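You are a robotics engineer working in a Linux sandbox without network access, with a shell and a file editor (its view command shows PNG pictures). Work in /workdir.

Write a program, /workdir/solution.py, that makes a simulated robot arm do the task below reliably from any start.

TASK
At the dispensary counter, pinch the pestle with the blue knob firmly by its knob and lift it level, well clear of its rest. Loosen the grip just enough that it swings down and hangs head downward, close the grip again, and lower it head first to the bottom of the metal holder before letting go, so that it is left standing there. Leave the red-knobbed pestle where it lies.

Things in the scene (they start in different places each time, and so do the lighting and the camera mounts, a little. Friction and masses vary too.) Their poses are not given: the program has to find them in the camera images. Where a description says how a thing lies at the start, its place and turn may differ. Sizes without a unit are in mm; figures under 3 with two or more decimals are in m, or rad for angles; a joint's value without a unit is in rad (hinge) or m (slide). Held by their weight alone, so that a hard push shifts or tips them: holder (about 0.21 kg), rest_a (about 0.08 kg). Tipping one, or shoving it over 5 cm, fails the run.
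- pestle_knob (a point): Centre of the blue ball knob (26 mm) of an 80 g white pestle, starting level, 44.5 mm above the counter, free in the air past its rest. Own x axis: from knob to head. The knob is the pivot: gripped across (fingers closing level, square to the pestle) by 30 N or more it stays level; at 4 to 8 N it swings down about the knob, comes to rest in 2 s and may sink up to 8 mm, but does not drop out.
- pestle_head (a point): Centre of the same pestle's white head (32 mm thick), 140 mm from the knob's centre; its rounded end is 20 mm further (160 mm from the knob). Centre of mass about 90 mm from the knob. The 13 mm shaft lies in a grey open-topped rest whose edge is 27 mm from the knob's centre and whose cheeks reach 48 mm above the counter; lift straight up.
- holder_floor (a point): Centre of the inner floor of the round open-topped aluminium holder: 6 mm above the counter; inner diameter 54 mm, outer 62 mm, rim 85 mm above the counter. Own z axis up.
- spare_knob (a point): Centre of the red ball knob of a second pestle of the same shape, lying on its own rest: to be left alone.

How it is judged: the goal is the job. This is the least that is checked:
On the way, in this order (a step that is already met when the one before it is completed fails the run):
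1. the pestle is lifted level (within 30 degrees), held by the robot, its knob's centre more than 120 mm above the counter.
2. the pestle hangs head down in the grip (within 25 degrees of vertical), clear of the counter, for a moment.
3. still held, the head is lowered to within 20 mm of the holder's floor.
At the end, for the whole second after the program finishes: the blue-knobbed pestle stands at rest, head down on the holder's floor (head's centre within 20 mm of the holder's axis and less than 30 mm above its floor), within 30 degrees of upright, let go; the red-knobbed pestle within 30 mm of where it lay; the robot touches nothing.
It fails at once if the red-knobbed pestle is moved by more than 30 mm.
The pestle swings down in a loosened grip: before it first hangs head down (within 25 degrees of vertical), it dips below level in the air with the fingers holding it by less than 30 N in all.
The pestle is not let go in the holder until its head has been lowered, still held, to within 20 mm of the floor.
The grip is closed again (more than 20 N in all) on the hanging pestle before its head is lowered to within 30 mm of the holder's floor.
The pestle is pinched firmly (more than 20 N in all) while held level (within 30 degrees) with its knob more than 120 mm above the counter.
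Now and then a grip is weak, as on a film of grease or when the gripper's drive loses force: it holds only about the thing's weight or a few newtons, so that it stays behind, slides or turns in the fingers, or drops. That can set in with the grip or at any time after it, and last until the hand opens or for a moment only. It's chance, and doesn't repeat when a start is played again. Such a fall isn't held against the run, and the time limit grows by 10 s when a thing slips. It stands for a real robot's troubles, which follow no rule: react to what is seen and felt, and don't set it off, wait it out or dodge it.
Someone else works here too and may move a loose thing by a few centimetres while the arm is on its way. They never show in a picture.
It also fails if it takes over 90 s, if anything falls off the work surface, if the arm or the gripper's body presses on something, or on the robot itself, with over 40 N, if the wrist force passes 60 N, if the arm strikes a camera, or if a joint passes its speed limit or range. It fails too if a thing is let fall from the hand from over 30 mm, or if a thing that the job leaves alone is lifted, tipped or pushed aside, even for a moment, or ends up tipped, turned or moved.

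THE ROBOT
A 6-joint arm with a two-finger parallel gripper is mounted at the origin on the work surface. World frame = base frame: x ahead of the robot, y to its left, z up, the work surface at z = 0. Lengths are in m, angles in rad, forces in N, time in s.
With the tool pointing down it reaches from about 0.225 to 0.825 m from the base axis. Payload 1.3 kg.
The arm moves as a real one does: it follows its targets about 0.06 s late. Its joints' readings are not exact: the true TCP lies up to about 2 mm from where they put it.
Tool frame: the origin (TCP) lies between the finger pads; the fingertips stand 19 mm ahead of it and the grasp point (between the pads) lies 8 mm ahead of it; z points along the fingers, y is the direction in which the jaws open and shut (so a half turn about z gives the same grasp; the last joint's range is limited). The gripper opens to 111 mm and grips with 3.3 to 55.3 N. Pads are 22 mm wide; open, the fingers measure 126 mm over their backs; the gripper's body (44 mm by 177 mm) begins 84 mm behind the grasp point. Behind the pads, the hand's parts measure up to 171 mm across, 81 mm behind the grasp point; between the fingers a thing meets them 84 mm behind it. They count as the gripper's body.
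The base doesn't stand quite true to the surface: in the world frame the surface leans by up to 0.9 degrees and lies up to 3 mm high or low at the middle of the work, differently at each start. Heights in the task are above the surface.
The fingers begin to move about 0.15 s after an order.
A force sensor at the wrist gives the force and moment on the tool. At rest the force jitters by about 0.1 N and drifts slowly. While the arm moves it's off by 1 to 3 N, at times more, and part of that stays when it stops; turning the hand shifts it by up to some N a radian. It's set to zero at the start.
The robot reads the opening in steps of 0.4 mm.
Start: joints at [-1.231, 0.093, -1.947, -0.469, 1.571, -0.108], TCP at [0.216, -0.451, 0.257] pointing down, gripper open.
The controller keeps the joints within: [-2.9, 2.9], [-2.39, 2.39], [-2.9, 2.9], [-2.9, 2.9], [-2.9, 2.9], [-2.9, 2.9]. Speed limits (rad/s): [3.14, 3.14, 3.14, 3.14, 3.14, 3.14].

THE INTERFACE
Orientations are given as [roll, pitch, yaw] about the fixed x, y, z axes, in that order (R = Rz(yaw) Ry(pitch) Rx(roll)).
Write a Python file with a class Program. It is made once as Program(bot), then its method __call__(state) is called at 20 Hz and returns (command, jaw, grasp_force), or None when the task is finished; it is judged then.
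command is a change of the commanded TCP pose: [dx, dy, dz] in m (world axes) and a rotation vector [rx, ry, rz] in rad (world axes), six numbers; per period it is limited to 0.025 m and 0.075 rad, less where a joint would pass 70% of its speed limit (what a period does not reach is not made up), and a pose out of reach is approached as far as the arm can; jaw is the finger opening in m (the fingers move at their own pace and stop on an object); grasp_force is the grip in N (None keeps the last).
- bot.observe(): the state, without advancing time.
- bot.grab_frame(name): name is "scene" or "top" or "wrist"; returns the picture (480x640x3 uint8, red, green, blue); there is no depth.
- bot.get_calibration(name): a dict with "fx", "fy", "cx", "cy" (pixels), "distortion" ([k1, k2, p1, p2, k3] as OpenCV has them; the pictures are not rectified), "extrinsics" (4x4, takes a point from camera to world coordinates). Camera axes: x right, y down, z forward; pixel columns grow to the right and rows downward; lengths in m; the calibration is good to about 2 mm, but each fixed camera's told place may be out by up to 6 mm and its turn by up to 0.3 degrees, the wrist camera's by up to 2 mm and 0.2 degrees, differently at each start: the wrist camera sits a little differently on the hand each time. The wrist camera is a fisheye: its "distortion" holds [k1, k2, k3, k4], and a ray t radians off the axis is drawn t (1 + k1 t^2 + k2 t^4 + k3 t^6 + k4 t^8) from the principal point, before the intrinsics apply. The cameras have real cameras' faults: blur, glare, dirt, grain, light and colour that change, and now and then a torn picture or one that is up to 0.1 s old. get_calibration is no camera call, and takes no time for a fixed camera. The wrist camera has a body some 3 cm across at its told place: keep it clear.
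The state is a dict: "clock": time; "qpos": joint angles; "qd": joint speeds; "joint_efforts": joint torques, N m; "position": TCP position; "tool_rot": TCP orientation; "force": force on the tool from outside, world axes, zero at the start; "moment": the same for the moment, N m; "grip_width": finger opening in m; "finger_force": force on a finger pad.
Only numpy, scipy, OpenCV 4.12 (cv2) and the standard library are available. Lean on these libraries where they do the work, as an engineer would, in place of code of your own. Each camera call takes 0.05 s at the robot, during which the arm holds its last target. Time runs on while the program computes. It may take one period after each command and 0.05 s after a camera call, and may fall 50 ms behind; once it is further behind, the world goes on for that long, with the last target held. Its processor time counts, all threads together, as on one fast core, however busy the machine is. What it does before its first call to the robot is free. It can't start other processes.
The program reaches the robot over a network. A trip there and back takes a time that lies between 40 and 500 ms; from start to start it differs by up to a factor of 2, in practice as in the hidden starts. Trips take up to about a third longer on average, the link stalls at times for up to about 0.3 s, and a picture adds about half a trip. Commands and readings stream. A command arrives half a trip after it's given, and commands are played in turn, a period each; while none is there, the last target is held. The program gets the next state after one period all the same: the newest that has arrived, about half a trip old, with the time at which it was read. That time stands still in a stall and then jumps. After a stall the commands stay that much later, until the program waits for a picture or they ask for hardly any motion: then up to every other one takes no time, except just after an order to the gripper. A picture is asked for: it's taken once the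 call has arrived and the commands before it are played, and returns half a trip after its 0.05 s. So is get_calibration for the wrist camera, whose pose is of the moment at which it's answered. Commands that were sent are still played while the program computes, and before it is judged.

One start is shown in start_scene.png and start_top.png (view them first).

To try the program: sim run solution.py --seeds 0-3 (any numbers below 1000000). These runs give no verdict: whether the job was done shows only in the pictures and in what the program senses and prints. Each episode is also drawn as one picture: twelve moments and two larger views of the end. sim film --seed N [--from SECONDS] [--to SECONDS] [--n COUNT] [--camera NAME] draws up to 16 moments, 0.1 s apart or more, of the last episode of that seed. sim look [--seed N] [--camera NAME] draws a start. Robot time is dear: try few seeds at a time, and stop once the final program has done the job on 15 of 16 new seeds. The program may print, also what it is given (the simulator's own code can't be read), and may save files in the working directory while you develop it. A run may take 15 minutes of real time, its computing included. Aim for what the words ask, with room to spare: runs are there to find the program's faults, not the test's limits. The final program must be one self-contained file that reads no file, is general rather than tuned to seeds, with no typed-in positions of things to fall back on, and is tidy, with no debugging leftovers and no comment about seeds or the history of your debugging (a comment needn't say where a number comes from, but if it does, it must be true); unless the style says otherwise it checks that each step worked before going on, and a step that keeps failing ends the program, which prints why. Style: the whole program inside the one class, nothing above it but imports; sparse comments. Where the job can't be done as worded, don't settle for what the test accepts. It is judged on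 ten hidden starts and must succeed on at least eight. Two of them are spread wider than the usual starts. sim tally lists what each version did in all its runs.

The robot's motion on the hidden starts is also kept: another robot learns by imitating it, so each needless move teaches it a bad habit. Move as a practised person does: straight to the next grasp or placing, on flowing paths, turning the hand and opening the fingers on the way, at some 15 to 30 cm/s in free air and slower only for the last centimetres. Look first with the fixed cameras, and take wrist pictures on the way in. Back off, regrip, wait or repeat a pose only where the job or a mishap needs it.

View /workdir/start_scene.png

View /workdir/start_top.png

```bash
cd /workdir; ls -la; sim --help; sim run --help; sim look --help; sim film --help; nproc; python3 -c "import numpy,scipy,cv2;print(numpy.__version__,scipy.__version__,cv2.__version__)"
```

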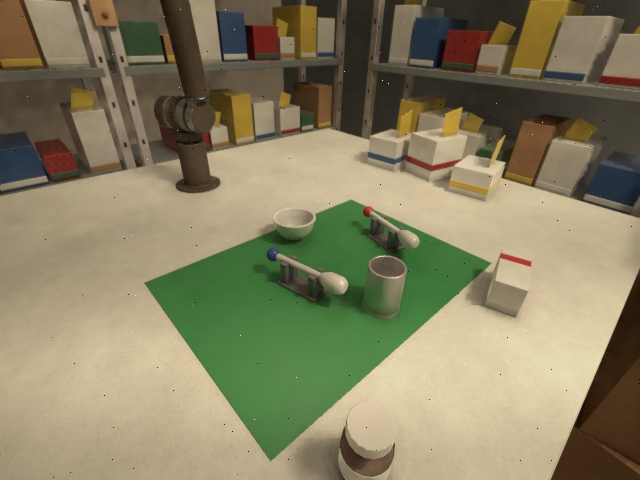

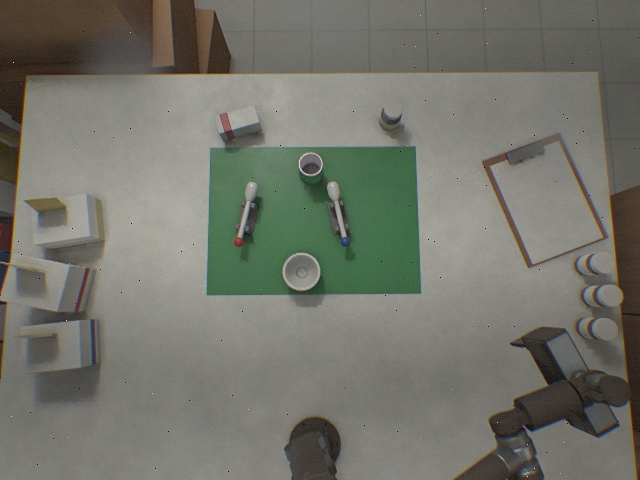

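```text
total 808
drwxr-xr-x  3 agent agent   4096 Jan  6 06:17 .
drwxr-xr-x 23 root  root    4096 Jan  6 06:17 ..
drwxr-xr-x  2 agent agent   4096 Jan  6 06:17 pics
-rw-r--r--  1 agent agent 367156 Jan  1  1970 start_scene.png
-rw-r--r--  1 agent agent 443233 Jan  1  1970 start_top.png
usage: sim [-h] {run,look,film,tally} ...

positional arguments:
  {run,look,film,tally}

options:
  -h, --help            show this help message and exit
usage: sim run [-h] [--seeds SEEDS] [--film] program

positional arguments:
  program

options:
  -h, --help     show this help message and exit
  --seeds SEEDS
  --film
usage: sim look [-h] [--seed SEED] [--camera CAMERA]

options:
  -h, --help       show this help message and exit
  --seed SEED
  --camera CAMERA
usage: sim film [-h] [--seed SEED] [--from START] [--to STOP] [--n N]
                [--camera CAMERA]

options:
  -h, --help       show this help message and exit
  --seed SEED
  --from START
  --to STOP
  --n N
  --camera CAMERA
4
2.3.5 1.16.1 4.12.0
```

```bash
cd /workdir; for s in 0 1 2; do sim look --seed $s; done; sim look --seed 0 --camera wrist; ls pics
```

```text
picture: /workdir/pics/look_1.png
picture: /workdir/pics/look_2.png
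picture: /workdir/pics/look_3.png
picture: /workdir/pics/look_4.png
look_1.png
look_2.png
look_3.png
look_4.png
```

View /workdir/pics/look_1.png

View /workdir/pics/look_2.png

View /workdir/pics/look_4.png

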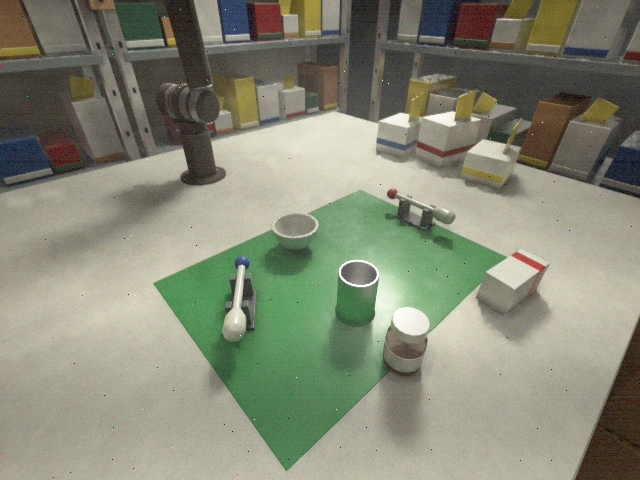

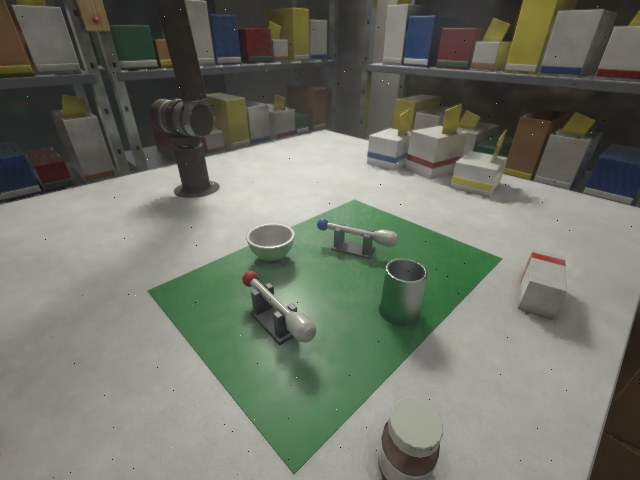

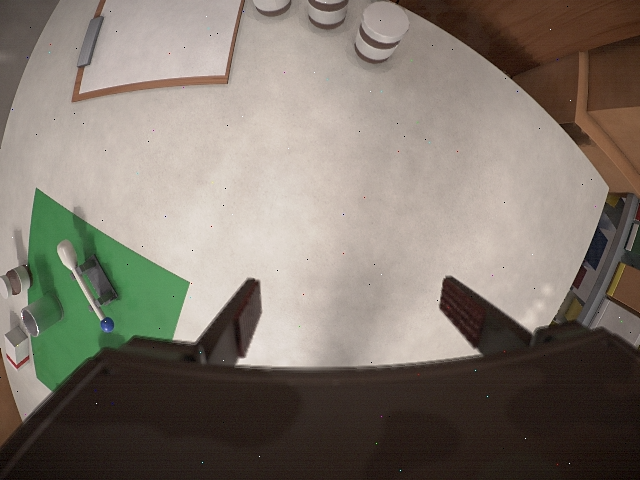

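```bash
cd /workdir; mkdir -p data dev; cat > dev/probe0.py <<'E'
import numpy as np, pickle, os, time
class Program:
    def __init__(s,bot):
        s.bot=bot
    def __call__(s,st):
        b=s.bot; d={'st':st}
        t=[b.observe()['clock']]
        for n in ('top','scene','wrist'):
            d[n]=[]
            for k in range(2):
                d[n].append(b.grab_frame(n)); t.append(b.observe()['clock'])
            d[n+'_cal']=b.get_calibration(n); t.append(b.observe()['clock'])
        i=len([f for f in os.listdir('/workdir/data') if f.startswith('start')])
        pickle.dump(d,open('/workdir/data/start%d.pkl'%i,'wb'))
        print(i,np.round(t,2))
        if i==0:
            np.set_printoptions(precision=4,suppress=True)
            print(st)
            for n in ('top','scene','wrist'): print(d[n+'_cal'])
        return None
E
sim run dev/probe0.py --seeds 0-7; ls data
```

```text
seed 0: ran (3.74 s)
  peaks (forces smoothed over 0.04 s; joint_speed as a share of its limit): {'wrist_N': 0.52, 'joint_speed': 0.01}
  printed:
    2 [0.   0.26 0.6  0.6  1.   1.35 1.35 1.75 2.08 2.34]
seed 1: ran (3.64 s)
  peaks (forces smoothed over 0.04 s; joint_speed as a share of its limit): {'wrist_N': 0.03, 'joint_speed': 0.0}
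  printed:
    1 [0.   0.25 0.55 0.55 0.98 1.32 1.32 1.68 2.03 2.25]
seed 2: ran (3.59 s)
  peaks (forces smoothed over 0.04 s; joint_speed as a share of its limit): {'wrist_N': 0.02, 'joint_speed': 0.0}
  printed:
    0 [0.   0.28 0.62 0.62 0.91 1.27 1.27 1.67 2.02 2.2 ]
    {'clock': 0.0, 'qpos': array([-1.2264,  0.0928, -1.9541, -0.4595,  1.5756, -0.1076]), 'qd': array([-0.0005, -0.0012,  0.001 ,  0.0002,  0.001 , -0.0011]), 'joint_efforts': array([ -0.0517, -16.2574,   8.0126,  -1.619 ,  -0.0061,  -0.024 ]), 'position': array([ 0.2178, -0.4452,  0.2528]), 'tool_rot': array([-3.135 ,  0.016 , -1.1187]), 'force': array([0., 0., 0.]), 'moment': array([-0.0002,  0.0019,  0.0015]), 'finger_force': 0.0, 'grip_width': 0.111168}
    {'fx': 457.9133333333333, 'fy': 457.9133333333333, 'cx': 319.5, 'cy': 239.5, 'distortion': array([0., 0., 0., 0., 0.]), 'extrinsics': array([[ 0.012 , -0.9866,  0.1627,  0.3436],
           [-0.9998, -0.0146, -0.0148, -0.005 ],
           [ 0.017 , -0.1625, -0.9866,  1.2162],
           [ 0.    ,  0.    ,  0.    ,  1.    ]])}
    {'fx': 327.9555555555555, 'fy': 327.9555555555555, 'cx': 319.5, 'cy': 239.5, 'distortion': array([-0.0058,  0.0002,  0.    ,  0.    ,  0.    ]), 'extrinsics': array([[ 0.655 ,  0.4239, -0.6255,  0.9166],
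           [ 0.7555, -0.3808,  0.5332, -0.3501],
           [-0.0122, -0.8218, -0.5697,  0.3983],
           [ 0.    ,  0.    ,  0.    ,  1.    ]])}
    {'fx': 299.944, 'fy': 299.94800000000004, 'cx': 315.836, 'cy': 250.448, 'distortion': array([-0.0233, -0.0003, -0.0001, -0.0005]), 'extrinsics': array([[-0.8992, -0.425 , -0.1039,  0.2661],
           [-0.4374,  0.87  ,  0.2276, -0.4973],
           [-0.0064,  0.2501, -0.9682,  0.3973],
           [ 0.    ,  0.    ,  0.    ,  1.    ]])}
seed 3: ran (4.01 s)
  peaks (forces smoothed over 0.04 s; joint_speed as a share of its limit): {'wrist_N': 0.52, 'joint_speed': 0.01}
  printed:
    3 [0.   0.28 0.65 0.65 1.12 1.49 1.49 1.86 2.29 2.56]
seed 4: ran (4.97 s)
  peaks (forces smoothed over 0.04 s; joint_speed as a share of its limit): {'wrist_N': 1.84, 'joint_speed': 0.02}
  printed:
    5 [0.   0.39 0.98 0.98 1.49 1.98 1.98 2.58 3.14 3.45]
seed 5: ran (5.23 s)
  peaks (forces smoothed over 0.04 s; joint_speed as a share of its limit): {'wrist_N': 1.9, 'joint_speed': 0.02}
  printed:
    6 [0.   0.5  1.09 1.09 1.62 2.19 2.19 2.75 3.35 3.77]
seed 6: ran (4.33 s)
  peaks (forces smoothed over 0.04 s; joint_speed as a share of its limit): {'wrist_N': 1.88, 'joint_speed': 0.02}
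  printed:
    4 [0.   0.3  0.77 0.77 1.28 1.72 1.72 2.14 2.62 2.88]
seed 7: ran (4.72 s)
  peaks (forces smoothed over 0.04 s; joint_speed as a share of its limit): {'wrist_N': 1.89, 'joint_speed': 0.02}
  printed:
    7 [0.   0.39 0.92 0.92 1.56 2.02 2.02 2.52 2.99 3.28]
8 run
start0.pkl
start1.pkl
start2.pkl
start3.pkl
start4.pkl
start5.pkl
start6.pkl
start7.pkl
```

```bash
cd /workdir; cat > dev/m.py <<'E'
import pickle,numpy as np,cv2
from scipy.spatial.transform import Rotation as R
np.set_printoptions(precision=4,suppress=True)
T=[];S=[]
for i in range(8):
    d=pickle.load(open(f'data/start{i}.pkl','rb'))
    T.append(cv2.resize(d['top'][0][90:330,170:490],None,fx=1.5,fy=1.5,interpolation=cv2.INTER_CUBIC));S.append(cv2.resize(d['scene'][0][150:420,160:520],(480,360),interpolation=cv2.INTER_CUBIC))
    st=d['st'];H=np.eye(4);H[:3,:3]=R.from_euler('xyz',st['tool_rot']).as_matrix();H[:3,3]=st['position']
    X=np.linalg.inv(H)@d['wrist_cal']['extrinsics']
    print(i,X[:3,3],R.from_matrix(X[:3,:3]).as_euler('xyz'),d['top_cal']['extrinsics'][:3,3],d['scene_cal']['extrinsics'][:3,3],d['top_cal']['fx'],d['wrist_cal']['fx'])
cv2.imwrite('pics/t.png',np.vstack([np.hstack(T[:4]),np.hstack(T[4:])])[...,::-1])
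cv2.imwrite('pics/s.png',np.vstack([np.hstack(S[:4]),np.hstack(S[4:])])[...,::-1])
E
python3 dev/m.py
```

View /workdir/pics/t.png

View /workdir/pics/s.png

```text
0 [ 0.0656 -0.0216 -0.1454] [-0.2368  0.0002  1.57  ] [ 0.3436 -0.005   1.2162] [ 0.9166 -0.3501  0.3983] 457.9133333333333 299.944
1 [ 0.0656 -0.0216 -0.1454] [-0.2368  0.0002  1.5701] [ 0.3506 -0.0078  1.2124] [ 0.9068 -0.3769  0.3752] 457.9133333333333 299.944
2 [ 0.0658 -0.0216 -0.1456] [-0.2363  0.0002  1.5701] [ 0.3542 -0.029   1.1912] [ 0.8991 -0.357   0.4163] 457.9133333333333 299.944
3 [ 0.0658 -0.0217 -0.1456] [-0.2363  0.0001  1.57  ] [ 0.3428 -0.0136  1.2109] [ 0.9115 -0.3645  0.4055] 457.9133333333333 299.944
4 [ 0.0656 -0.0216 -0.1448] [-0.2381  0.0005  1.57  ] [ 0.387  -0.0267  1.2063] [ 0.9053 -0.3621  0.407 ] 457.9133333333333 299.944
5 [ 0.0656 -0.0216 -0.1448] [-0.2381  0.0002  1.57  ] [ 0.3488 -0.0179  1.2159] [ 0.9177 -0.3367  0.4041] 457.9133333333333 299.944
6 [ 0.0656 -0.022  -0.1448] [-0.2382 -0.0004  1.5694] [ 0.3476 -0.013   1.1993] [ 0.9055 -0.3716  0.3983] 457.9133333333333 299.944
7 [ 0.0656 -0.0217 -0.1448] [-0.2382 -0.0001  1.57  ] [ 0.3262 -0.0322  1.1929] [ 0.8886 -0.3736  0.3783] 457.9133333333333 299.944
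```

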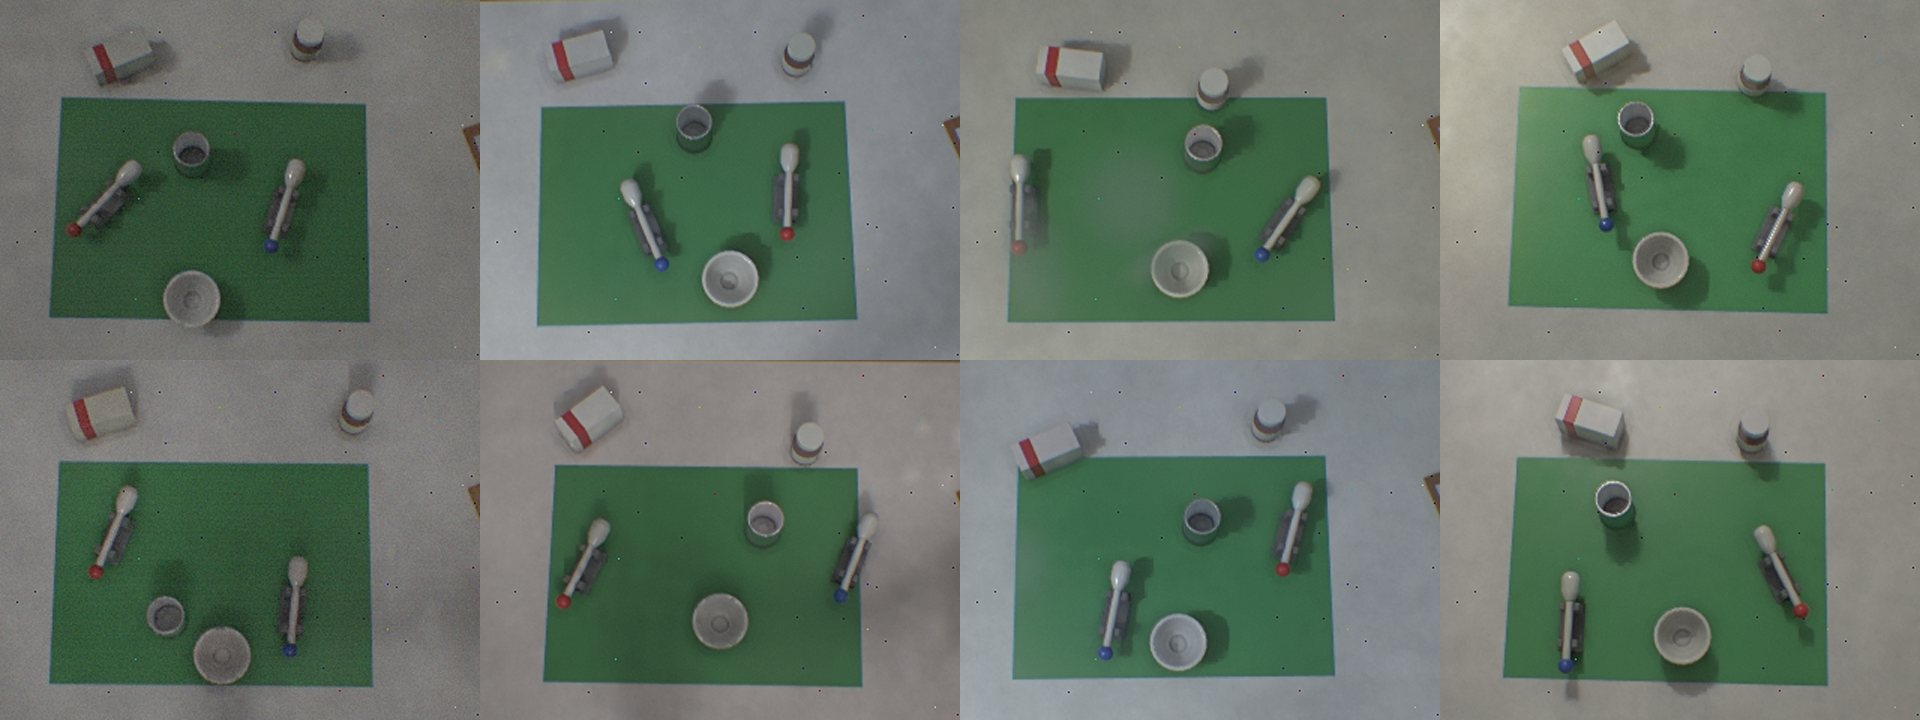

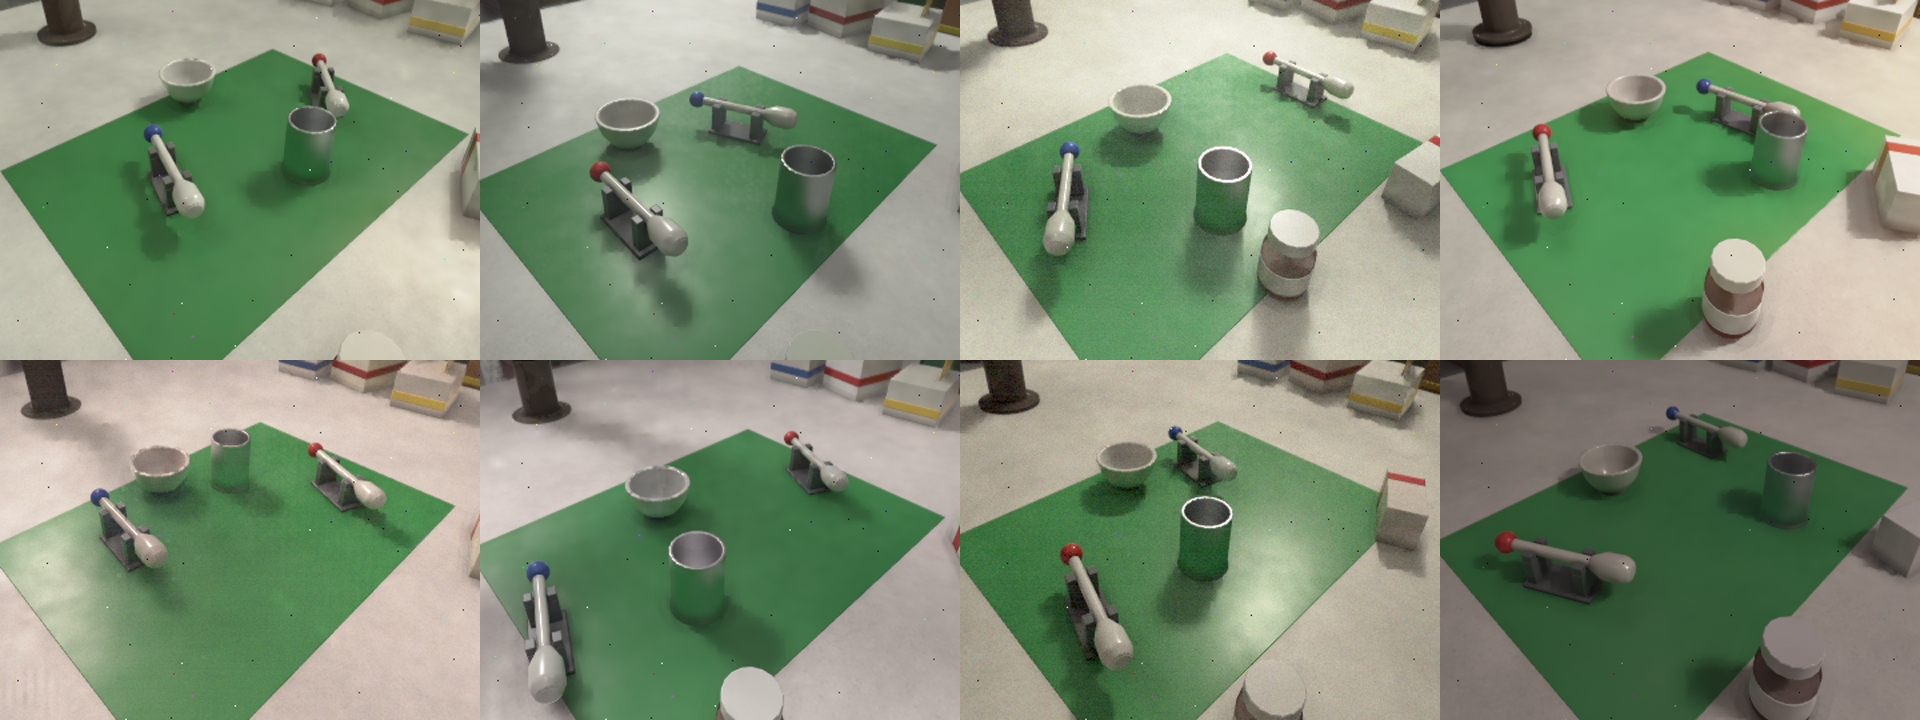

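```bash
cd /workdir; cat > dev/p1.py <<'E'
import pickle,numpy as np,cv2,time
np.set_printoptions(precision=4,suppress=True,linewidth=160)
def project(c,P):
    E=c['extrinsics'];q=(P-E[:3,3])@E[:3,:3]
    x=q[...,:2]/q[...,2:];r2=(x**2).sum(-1,keepdims=True);k=c['distortion']
    x=x*(1+k[0]*r2+k[1]*r2*r2)
    return (x*[c['fx'],c['fy']]+[c['cx'],c['cy']]).astype(np.float32)
rows=[]
for i in range(8):
    d=pickle.load(open(f'data/start{i}.pkl','rb'))
    xs=np.arange(.25,.85,.002);ys=np.arange(-.4,.4,.002)
    G=np.stack(np.broadcast_arrays(xs[:,None],ys[None],.085),-1)
    r=[]
    for n in('top','scene'):
        uv=project(d[n+'_cal'],G);r.append(cv2.remap(d[n][0],uv,None,cv2.INTER_CUBIC))
    rows.append(np.vstack(r))
cv2.imwrite('pics/t.png',np.vstack([np.hstack(rows[:4]),np.hstack(rows[4:])])[...,::-1])
d=pickle.load(open(f'data/start3.pkl','rb'))
cv2.imwrite('pics/s.png',np.hstack([cv2.resize(d['top'][0][130:260,240:370],None,fx=6,fy=6,interpolation=cv2.INTER_CUBIC),cv2.resize(d['scene'][0][190:320,310:440],None,fx=6,fy=6,interpolation=cv2.INTER_CUBIC)])[...,::-1])
E
python3 dev/p1.py
```

View /workdir/pics/t.png

View /workdir/pics/s.png

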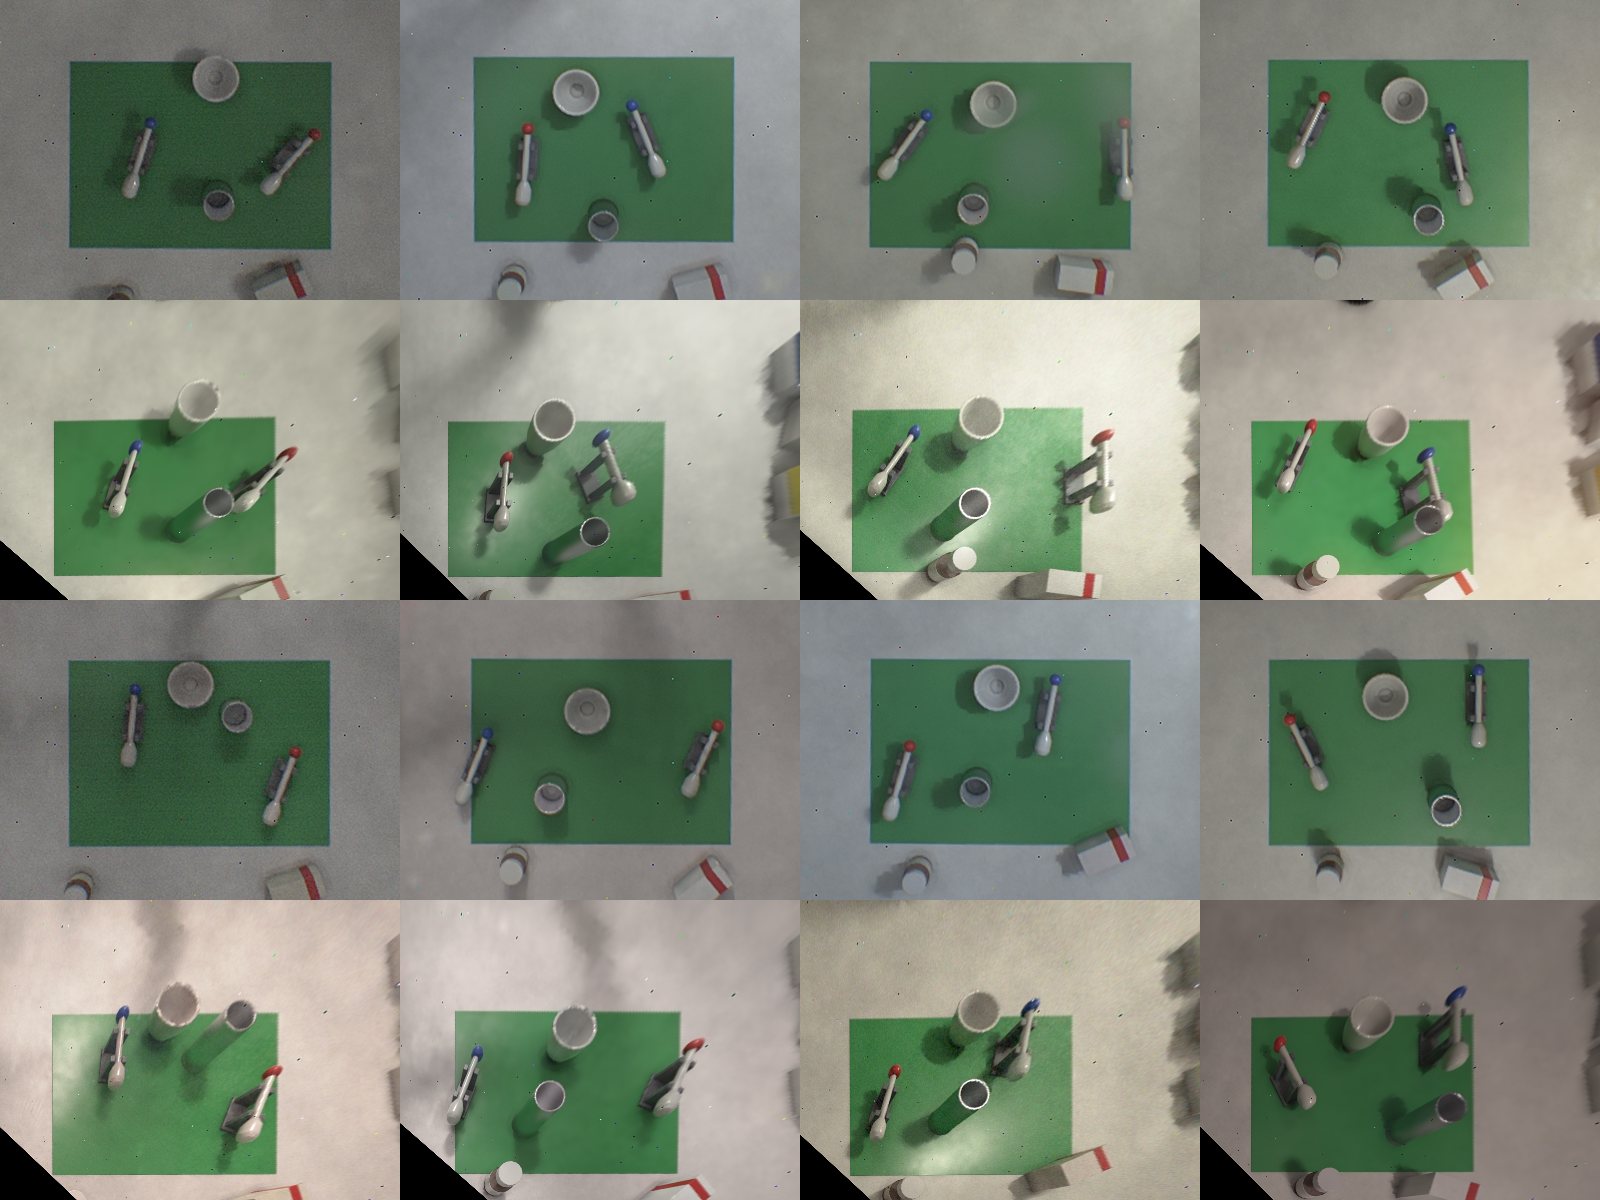

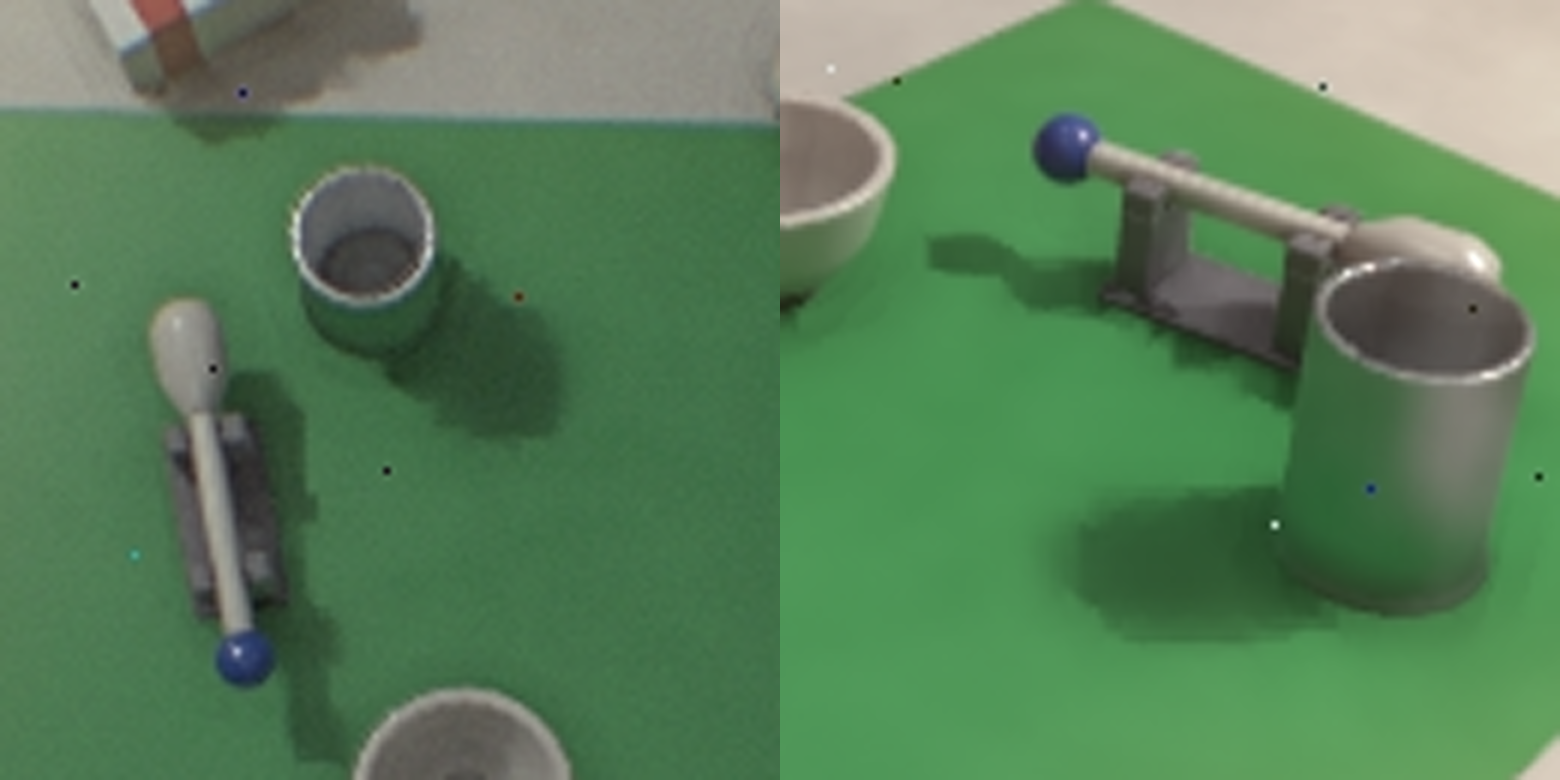

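```bash
cd /workdir; cat > dev/vis.py <<'E'
import numpy as np, cv2
from types import SimpleNamespace
from scipy import ndimage, optimize
from scipy.spatial.transform import Rotation, Slerp
class Vis:
    KNOB_R, KNOB_Z, HEAD_AT, LENGTH = 0.013, 0.0445, 0.140, 0.160
    RIM_R, RIM_Z, FLOOR_Z = 0.029, 0.085, 0.006
    OUTLINE = np.array([[.025,.0065],[.04,.0065],[.055,.0065],[.07,.0065],[.085,.0065],[.1,.0065],[.12,.0125],[.127,.0145],[.134,.0157],[.14,.016],[.146,.0155]])
    def view(self, image, cal, pose):
        rgb = cv2.medianBlur(image, 3).astype(np.float32)
        raw = image.astype(np.float32)
        rgb = np.where(np.abs(raw-rgb)>70, rgb, raw)
        rgb = cv2.GaussianBlur(rgb,(0,0),0.6)
        r,g,b = cv2.split(rgb)
        return SimpleNamespace(K=np.array([[cal['fx'],0,cal['cx']],[0,cal['fy'],cal['cy']],[0,0,1.]]),D=np.array(cal['distortion'],float),
            lens=cv2.fisheye if len(cal['distortion'])==4 else cv2,R=pose[:3,:3],eye=pose[:3,3],rgb=rgb,
            white=np.log(0.7*r+0.3*b+10),blue=(b-np.maximum(r,g))/(b+np.maximum(r,g)+20))
    def project(self, v, P):
        q=((P-v.eye)@v.R).reshape(-1,1,3)
        q[...,2]=np.maximum(q[...,2],1e-3)
        uv=v.lens.projectPoints(q,np.zeros(3),np.zeros(3),v.K,v.D)[0]
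        return uv.reshape(P.shape[:-1]+(2,))
    def rays(self,v,uv):
        xy=v.lens.undistortPoints(np.reshape(uv,(-1,1,2)).astype(float),v.K,v.D).reshape(-1,2)
        return self.unit(np.c_[xy,np.ones(len(xy))]@v.R.T)
    @staticmethod
    def unit(a): return a/np.maximum(np.linalg.norm(a,axis=-1,keepdims=True),1e-9)
    def sample(self,v,img,P):
        uv=self.project(v,P)
        return ndimage.map_coordinates(img,[uv[...,1],uv[...,0]],order=1,mode='nearest')
    def rim_map(self,v,corner,shape,step,z):
        H=v.R.T@np.c_[[0,step,0],[step,0,0],np.r_[corner,z]-v.eye]
        maps=v.lens.initUndistortRectifyMap(v.K,v.D,np.eye(3),np.linalg.inv(H),shape[::-1],cv2.CV_32FC1)
        m=int(.04/step)
        plan=np.pad(cv2.remap(v.white,*maps,cv2.INTER_LINEAR,borderMode=cv2.BORDER_REPLICATE),m,mode='edge')
        score=0
        for a in np.arange(32)*np.pi/16:
            o=[np.rint(m+r/step*np.array([np.cos(a),np.sin(a)])).astype(int) for r in (self.RIM_R-.0055,self.RIM_R,self.RIM_R+.0055)]
            i,c,e=[plan[x:x+shape[0],y:y+shape[1]] for x,y in o]
            score=score+np.clip((c-np.maximum(i,e))/.12,-.3,1)+0.5*np.clip((c-i)/.12,-1,1)
        return score/48
    def outline_score(self,v,knob,axes):
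        s,r=self.OUTLINE.T
        C=knob+axes[:,None]*s[:,None]
        n=self.unit(np.cross(axes[:,None],C-v.eye))
        gap=max(1.5*np.linalg.norm(knob-v.eye)/v.K[0,0],.002)
        off=np.stack([np.maximum(r-gap,0),r+gap,-np.maximum(r-gap,0),-r-gap],-1)
        w=self.sample(v,v.white,C[:,:,None]+n[:,:,None]*off[...,None])
        return np.tanh((w[...,0::2]-w[...,1::2])/.25).mean((1,2))
    def blobs(self,v,radius,n=6):
        dog=cv2.GaussianBlur(v.blue,(0,0),radius*.5)-cv2.blur(v.blue,(int(radius*4)|1,)*2)
        pk=(dog==cv2.dilate(dog,np.ones((int(radius*3)|1,)*2)))&(dog>.03)
        y,x=np.nonzero(pk);o=np.argsort(-dog[y,x])
        return np.c_[x,y][o],dog[y,x][o]
E
cat > dev/t1.py <<'E'
import sys;sys.path.insert(0,'dev')
from vis import *
import pickle,time
np.set_printoptions(precision=3,suppress=True,linewidth=160)
V=Vis()
for i in range(8):
    d=pickle.load(open(f'data/start{i}.pkl','rb'))
    t=time.time()
    vs=[V.view(d[n][0],d[n+'_cal'],d[n+'_cal']['extrinsics']) for n in('top','scene')]
    ms=[V.rim_map(v,(.2,-.45),(325,450),.002,.085) for v in vs]
    tot=ms[0]+cv2.dilate(ms[1],np.ones((13,13)))
    out=[]
    for m in ms+[tot]:
        m=m.copy();o=[]
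        for k in range(2):
            x,y=np.unravel_index(m.argmax(),m.shape);o+=[.2+x*.002,-.45+y*.002,m[x,y]];m[max(x-15,0):x+15,max(y-15,0):y+15]=-1
        out.append(np.array(o))
    print(i,*out,round(time.time()-t,3))
    v=vs[0];uv,sc=V.blobs(v,5)
    a=np.radians(np.arange(0,360,2.));ax=np.c_[np.cos(a),np.sin(a),0*a]
    for p,s in list(zip(uv,sc))[:4]:
        r=V.rays(v,p)[0];k=v.eye+r*(.0445-v.eye[2])/r[2];o=V.outline_score(v,k,ax)
        print('    ',k,round(s,3),V.sample(v,v.blue,k[None]),V.sample(vs[1],vs[1].blue,k[None]),np.degrees(a[o.argmax()]),o.max().round(2))
E
python3 dev/t1.py
```

```text
0 [0.66  0.038 0.463 0.42  0.036 0.25 ] [ 0.654  0.036  0.972  0.6   -0.146  0.237] [0.66  0.038 1.434 0.57  0.148 0.407] 0.115
     [ 0.5   -0.102  0.044] 0.223 [0.174] [0.098] 342.0 0.98
     [ 0.541 -0.749  0.044] 0.124 [-0.01] [-0.101] 16.0 0.37
     [ 0.102 -0.748  0.044] 0.116 [0.095] [-0.054] 182.0 0.46
     [ 0.058 -0.744  0.044] 0.115 [0.075] [-0.056] 0.0 0.28
1 [ 0.702  0.006  0.746  0.426 -0.036  0.327] [ 0.714 -0.01   0.994  0.498 -0.1    0.289] [ 0.704  0.002  1.15   0.486 -0.094  0.431] 0.111
     [0.463 0.065 0.044] 0.223 [0.226] [0.137] 22.0 0.97
     [0.468 0.799 0.044] 0.153 [0.1] [-0.033] 100.0 0.33
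     [0.427 0.806 0.044] 0.143 [0.074] [-0.06] 200.0 0.29
     [ 0.09  -0.747  0.044] 0.126 [0.2] [-0.029] 358.0 0.34
2 [ 0.666 -0.054  0.413  0.442 -0.012  0.314] [ 0.656 -0.05   1.     0.488 -0.05   0.27 ] [ 0.666 -0.054  1.413  0.562 -0.24   0.437] 0.07
     [ 0.485 -0.152  0.044] 0.226 [0.188] [-0.003] 324.0 0.98
     [ 0.536 -0.749  0.044] 0.125 [-0.022] [-0.054] 14.0 0.36
     [ 0.1   -0.749  0.044] 0.122 [0.123] [-0.076] 358.0 0.31
     [0.575 0.794 0.044] 0.099 [-0.034] [-0.082] 228.00000000000003 0.24
3 [0.688 0.056 0.952 0.464 0.016 0.276] [ 0.69   0.058  0.832  0.51  -0.02   0.291] [0.688 0.056 1.784 0.574 0.088 0.444] 0.072
     [0.513 0.105 0.044] 0.227 [0.183] [0.208] 12.000000000000002 0.94
     [ 0.535 -0.755  0.044] 0.119 [-0.008] [-0.037] 14.0 0.36
     [-0.051 -0.499  0.044] 0.116 [0.158] [-0.052] 184.0 0.8
     [0.772 0.791 0.044] 0.112 [-0.039] [-0.13] 70.0 0.46
4 [ 0.482  0.074  0.651  0.502 -0.166  0.245] [0.48  0.08  0.543 0.666 0.088 0.281] [0.482 0.074 1.194 0.52  0.034 0.426] 0.077
     [ 0.43  -0.132  0.044] 0.227 [0.21] [0.062] 354.0 0.96
     [0.483 0.79  0.044] 0.202 [0.113] [-0.099] 252.0 0.3
     [ 0.54  -0.753  0.044] 0.141 [0.011] [-0.09] 16.0 0.39
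     [ 0.081 -0.756  0.044] 0.138 [0.164] [-0.065] 184.0 0.32
5 [ 0.646 -0.102  0.368  0.462 -0.016  0.282] [ 0.642 -0.1    0.888  0.504 -0.064  0.263] [ 0.646 -0.102  1.255  0.636 -0.244  0.316] 0.076
     [ 0.521 -0.233  0.044] 0.212 [0.199] [0.039] 340.0 0.8
     [0.476 0.787 0.044] 0.155 [0.101] [-0.045] 194.0 0.34
     [0.165 0.79  0.044] 0.147 [-0.006] [-0.053] 344.0 0.26
     [0.481 0.83  0.044] 0.146 [0.151] [-0.058] 244.0 0.32
6 [ 0.632 -0.05   0.567  0.41  -0.006  0.309] [ 0.638 -0.052  1.     0.646 -0.252  0.345] [ 0.632 -0.05   1.567  0.648 -0.24   0.528] 0.072
     [0.411 0.116 0.044] 0.209 [0.21] [0.083] 350.0 0.97
     [0.477 0.787 0.044] 0.138 [0.083] [-0.069] 346.0 0.25
     [0.567 0.795 0.044] 0.111 [0.01] [-0.075] 232.00000000000003 0.2
     [ 0.535 -0.74   0.044] 0.11 [0.025] [-0.077] 14.0 0.42
7 [ 0.67   0.092  1.     0.444 -0.014  0.274] [ 0.664  0.1    0.851  0.496 -0.054  0.322] [ 0.67   0.092  1.851  0.508 -0.054  0.44 ] 0.062
     [0.393 0.162 0.044] 0.22 [0.213] [0.165] 0.0 0.94
     [0.475 0.793 0.044] 0.179 [0.109] [-0.068] 198.0 0.39
     [0.477 0.825 0.044] 0.165 [0.154] [-0.074] 258.0 0.27
     [0.385 0.811 0.044] 0.132 [0.112] [-0.055] 92.0 0.26
```

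```bash
cd /workdir; cat > dev/probe1.py <<'E'
import sys;sys.path.insert(0,'/workdir/dev')
from vis import *
import pickle,os
np.set_printoptions(precision=4,suppress=True,linewidth=160)
class Program(Vis):
    def __init__(s,bot):
        s.bot=bot;s.job=s.run();s.log=[];s.shots=[];s.jaw=.111;s.force=45
    def __call__(s,st):
        s.st=st
        try: c=next(s.job)
        except StopIteration:
            pickle.dump((s.log,s.shots),open('/workdir/data/p1_%d.pkl'%int(abs(s.k0[1])*1000),'wb'));print(int(abs(s.k0[1])*1000));return None
        s.log.append(dict(st,jaw=s.jaw,gf=s.force,cmd=s.p.copy()))
        return c,s.jaw,s.force
    def pose(s,st):
        H=np.eye(4);H[:3,:3]=Rotation.from_euler('xyz',st['tool_rot']).as_matrix();H[:3,3]=st['position'];return H
    def look(s,n,tag):
        im=s.bot.grab_frame(n);st=s.bot.observe();cal=s.bot.get_calibration(n);st2=s.bot.observe()
        s.shots.append(dict(n=n,tag=tag,im=im,cal=cal,st=st,st2=st2))
        if n=='wrist':
            X=np.linalg.inv(s.pose(st2))@cal['extrinsics'];print(tag,st['clock'],st['position']-s.p,st2['position']-s.p,X[:3,3],Rotation.from_matrix(X[:3,:3]).as_euler('xyz'))
        return s.view(im,cal,cal['extrinsics'])
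    def move(s,p,R=None,v=.2):
        R=s.R if R is None else R
        p0,R0=s.p,s.R;rv=(R*R0.inv()).as_rotvec()
        n=int(max(np.linalg.norm(p-p0)/v,np.linalg.norm(rv)/.6,.5)/.05)
        u=0
        for i in range(1,n+1):
            w=(1-np.cos(np.pi*i/n))/2;s.p=p0+w*(p-p0)
            yield np.r_[(w-u)*(p-p0),(w-u)*rv];u=w
        s.R=R
    def wait(s,t):
        for i in range(int(t/.05)): yield np.zeros(6)
    def find(s,v,rad,near=None):
        uv,sc=s.blobs(v,rad)
        a=np.radians(np.arange(0,360,1.));ax=np.c_[np.cos(a),np.sin(a),0*a];best=[]
        for p,q in list(zip(uv,sc))[:3]:
            r=s.rays(v,p)[0];k=v.eye+r*(.0445-v.eye[2])/r[2];o=s.outline_score(v,k,ax);best.append((o.max()*q,k,a[o.argmax()]))
        b=max(best,key=lambda b:b[0]);print(b);return b[1:]
    def run(s):
        s.p=s.st['position'].copy();s.R=Rotation.from_euler('xyz',s.st['tool_rot'])
        vs=[s.look(n,'start') for n in('top','scene')]
        ms=[s.rim_map(v,(.2,-.45),(325,450),.002,.085) for v in vs]
        m=ms[0]+cv2.dilate(ms[1],np.ones((19,19)));x,y=np.unravel_index(m.argmax(),m.shape);h=np.array([.2+x*.002,-.45+y*.002,0])
        k,a=s.find(vs[0],5);s.k0=k
        s.jaw=.06
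        yield from s.move(k+[0,0,.08],Rotation.from_euler('xyz',[np.pi,0,a]))
        k,a=s.find(s.look('wrist','pre'),17)
        yield from s.move(k+[0,0,.035],Rotation.from_euler('xyz',[np.pi,0,a]))
        k,a=s.find(s.look('wrist','pre2'),20)
        yield from s.move(k+[0,0,.003],Rotation.from_euler('xyz',[np.pi,0,a]),.08)
        s.look('wrist','at')
        s.jaw=0
        yield from s.wait(1.5)
        s.look('wrist','grip')
        yield from s.move(s.p+[0,0,.23],v=.15)
        yield from s.wait(.6)
        s.look('wrist','level');s.look('scene','level')
        s.force=5
        yield from s.wait(3.5)
        s.look('wrist','loose')
        s.force=35
        yield from s.wait(1)
        s.look('wrist','hang');s.look('scene','hang')
        yield from s.move(h+[0,0,.28],v=.15)
        s.look('wrist','over');s.look('scene','over');s.look('top','over')
E
sim run dev/probe1.py --seeds 0-3
```

```text
seed 0: ran (20.83 s)
  peaks (forces smoothed over 0.04 s; joint_speed as a share of its limit): {'wrist_N': 2.61, 'joint_speed': 0.3}
  printed:
    (np.float32(0.22237927), array([ 0.4852, -0.1521,  0.0445]), np.float64(5.654866776461628))
    pre 3.1167 [-0.0008 -0.0012  0.008 ] [-0.0006 -0.0013  0.0078] [ 0.0657 -0.0216 -0.1453] [-0.2369  0.0002  1.57  ]
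    (np.float32(0.26494917), array([ 0.4799, -0.1527,  0.0445]), np.float64(5.654866776461628))
    pre2 4.1833 [ 0.001  -0.0035  0.0091] [-0.0003 -0.0029  0.0081] [ 0.0657 -0.0216 -0.1454] [-0.2368  0.0002  1.5701]
    (np.float32(0.26309675), array([ 0.4778, -0.1513,  0.0445]), np.float64(5.654866776461628))
    at 5.2833 [-0.001  -0.003   0.0078] [-0.001  -0.0029  0.0078] [ 0.0656 -0.0216 -0.1453] [-0.2369  0.0002  1.57  ]
    grip 7.4167 [-0.0009 -0.0025  0.0078] [-0.0009 -0.0025  0.0078] [ 0.0656 -0.0216 -0.1453] [-0.2369  0.0002  1.57  ]
    level 10.0167 [-0.001  -0.0023  0.0076] [-0.001  -0.0023  0.0077] [ 0.0656 -0.0216 -0.1453] [-0.2369  0.0002  1.5701]
    loose 14.4917 [-0.0007 -0.0025  0.0082] [-0.0007 -0.0025  0.0082] [ 0.0656 -0.0216 -0.1453] [-0.2369  0.0002  1.5701]
    hang 16.0667 [-0.0007 -0.0025  0.0082] [-0.0007 -0.0025  0.0082] [ 0.0656 -0.0216 -0.1453] [-0.2369  0.0002  1.5701]
    over 18.4833 [-0.0007  0.0004  0.0082] [-0.0007  0.      0.0082] [ 0.0656 -0.0216 -0.1453] [-0.2369  0.0002  1.57  ]
    152
seed 1: ran (21.89 s, 0.05 s of it while the program computed)
  peaks (forces smoothed over 0.04 s; joint_speed as a share of its limit): {'wrist_N': 1.76, 'joint_speed': 0.27}
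  printed:
    (np.float32(0.21890147), array([0.4633, 0.0649, 0.0445]), np.float64(0.4014257279586958))
    pre 3.9333 [ 0.0041 -0.0028  0.0046] [ 0.0043 -0.0031  0.0046] [ 0.0656 -0.0216 -0.1453] [-0.2369  0.0002  1.57  ]
    (np.float32(0.2984463), array([0.4699, 0.0593, 0.0445]), np.float64(0.3839724354387525))
    pre2 5.05 [ 0.0066 -0.0051  0.0057] [ 0.005  -0.0041  0.0047] [ 0.0656 -0.0216 -0.1453] [-0.2369  0.0002  1.57  ]
    (np.float32(0.29278395), array([0.4675, 0.0597, 0.0445]), np.float64(0.3839724354387525))
    at 6.2083 [ 0.0044 -0.0033  0.0046] [ 0.0045 -0.0029  0.0048] [ 0.0657 -0.0216 -0.1453] [-0.2369  0.0002  1.57  ]
    grip 8.275 [ 0.0044 -0.0027  0.0047] [ 0.0044 -0.0027  0.0047] [ 0.0656 -0.0216 -0.1453] [-0.2369  0.0002  1.57  ]
    level 10.9167 [ 0.0043 -0.0029  0.0045] [ 0.0043 -0.0027  0.0046] [ 0.0656 -0.0216 -0.1453] [-0.2369  0.0002  1.5701]
    loose 15.3333 [ 0.0044 -0.001   0.005 ] [ 0.0045 -0.001   0.0051] [ 0.0657 -0.0216 -0.1454] [-0.2368  0.0002  1.57  ]
    hang 16.975 [ 0.0044 -0.001   0.005 ] [ 0.0044 -0.001   0.005 ] [ 0.0657 -0.0216 -0.1453] [-0.2369  0.0002  1.57  ]
    over 19.5667 [ 0.0044 -0.0064  0.005 ] [ 0.0044 -0.0069  0.005 ] [ 0.0656 -0.0216 -0.1453] [-0.2369  0.0002  1.57  ]
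    64
seed 2: ran (20.97 s)
  peaks (forces smoothed over 0.04 s; joint_speed as a share of its limit): {'wrist_N': 1.7, 'joint_speed': 0.25}
  printed:
    (np.float32(0.2189092), array([ 0.5   , -0.1019,  0.0445]), np.float64(5.98647933434055))
    pre 3.2833 [-0.0016 -0.0046  0.0048] [-0.0013 -0.0047  0.0047] [ 0.0656 -0.0216 -0.1453] [-0.2369  0.0002  1.57  ]
    (np.float32(0.24744605), array([ 0.4962, -0.1016,  0.0445]), np.float64(5.969026041820607))
    pre2 4.3417 [ 0.0008 -0.0056  0.006 ] [-0.0007 -0.0055  0.0049] [ 0.0656 -0.0216 -0.1453] [-0.2369  0.0002  1.57  ]
    (np.float32(0.21095699), array([ 0.494 , -0.1017,  0.0445]), np.float64(5.969026041820607))
    at 5.5333 [-0.0013 -0.0056  0.0046] [-0.0015 -0.0055  0.0044] [ 0.0657 -0.0216 -0.1454] [-0.2368  0.0002  1.5701]
    grip 7.575 [-0.0015 -0.0056  0.0045] [-0.0015 -0.0056  0.0045] [ 0.0656 -0.0216 -0.1453] [-0.2369  0.0002  1.57  ]
    level 10.2167 [-0.0015 -0.0056  0.0045] [-0.0015 -0.0055  0.0046] [ 0.0656 -0.0216 -0.1453] [-0.2369  0.0002  1.57  ]
    loose 14.5833 [-0.0011 -0.0056  0.005 ] [-0.0011 -0.0056  0.005 ] [ 0.0656 -0.0216 -0.1453] [-0.2369  0.0002  1.57  ]
    hang 16.1917 [-0.0011 -0.0056  0.005 ] [-0.0011 -0.0056  0.005 ] [ 0.0656 -0.0216 -0.1453] [-0.2369  0.0002  1.57  ]
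    over 18.6083 [-0.0015 -0.0023  0.005 ] [-0.0015 -0.003   0.0049] [ 0.0656 -0.0217 -0.1453] [-0.2369  0.0002  1.57  ]
    101
seed 3: ran (22.78 s)
  peaks (forces smoothed over 0.04 s; joint_speed as a share of its limit): {'wrist_N': 2.04, 'joint_speed': 0.25}; upsets: ['holder was moved 25 mm at 3.1 s']
  printed:
    (np.float32(0.21319872), array([0.5135, 0.1052, 0.0445]), np.float64(0.20943951023931956))
    pre 4.2833 [-0.0025 -0.0031  0.0078] [-0.0024 -0.0032  0.0078] [ 0.0656 -0.0216 -0.1453] [-0.2369  0.0002  1.57  ]
    (np.float32(0.3006877), array([0.5123, 0.1086, 0.0445]), np.float64(0.20943951023931956))
    pre2 5.45 [-0.0005 -0.0031  0.009 ] [-0.0018 -0.0031  0.008 ] [ 0.0657 -0.0216 -0.1453] [-0.2369  0.0002  1.57  ]
    (np.float32(0.29418337), array([0.51  , 0.1092, 0.0445]), np.float64(0.20943951023931956))
    at 6.6167 [-0.0023 -0.0032  0.0077] [-0.0024 -0.0032  0.0077] [ 0.0657 -0.0216 -0.1454] [-0.2368  0.0002  1.57  ]
    grip 8.875 [-0.0024 -0.0032  0.0076] [-0.0024 -0.0032  0.0076] [ 0.0656 -0.0216 -0.1453] [-0.2369  0.0002  1.57  ]
    level 11.5667 [-0.0027 -0.003   0.0076] [-0.0023 -0.0029  0.0082] [ 0.0656 -0.0216 -0.1453] [-0.2369  0.0002  1.57  ]
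    loose 16.275 [-0.0021 -0.0022  0.0086] [-0.0021 -0.0022  0.0086] [ 0.0656 -0.0216 -0.1453] [-0.2369  0.0002  1.57  ]
    hang 17.9917 [-0.0021 -0.0022  0.0086] [-0.0021 -0.0022  0.0086] [ 0.0657 -0.0216 -0.1453] [-0.2369  0.0002  1.57  ]
    over 20.2167 [-0.0022 -0.0058  0.0094] [-0.0023 -0.0028  0.0083] [ 0.0656 -0.0216 -0.1453] [-0.2369  0.0002  1.57  ]
    105
seed 0 drawn, picture: /workdir/pics/film_12_0.png
seed 1 drawn, picture: /workdir/pics/film_12_1.png
seed 2 drawn, picture: /workdir/pics/film_12_2.png
seed 3 drawn, picture: /workdir/pics/film_12_3.png
4 run
```

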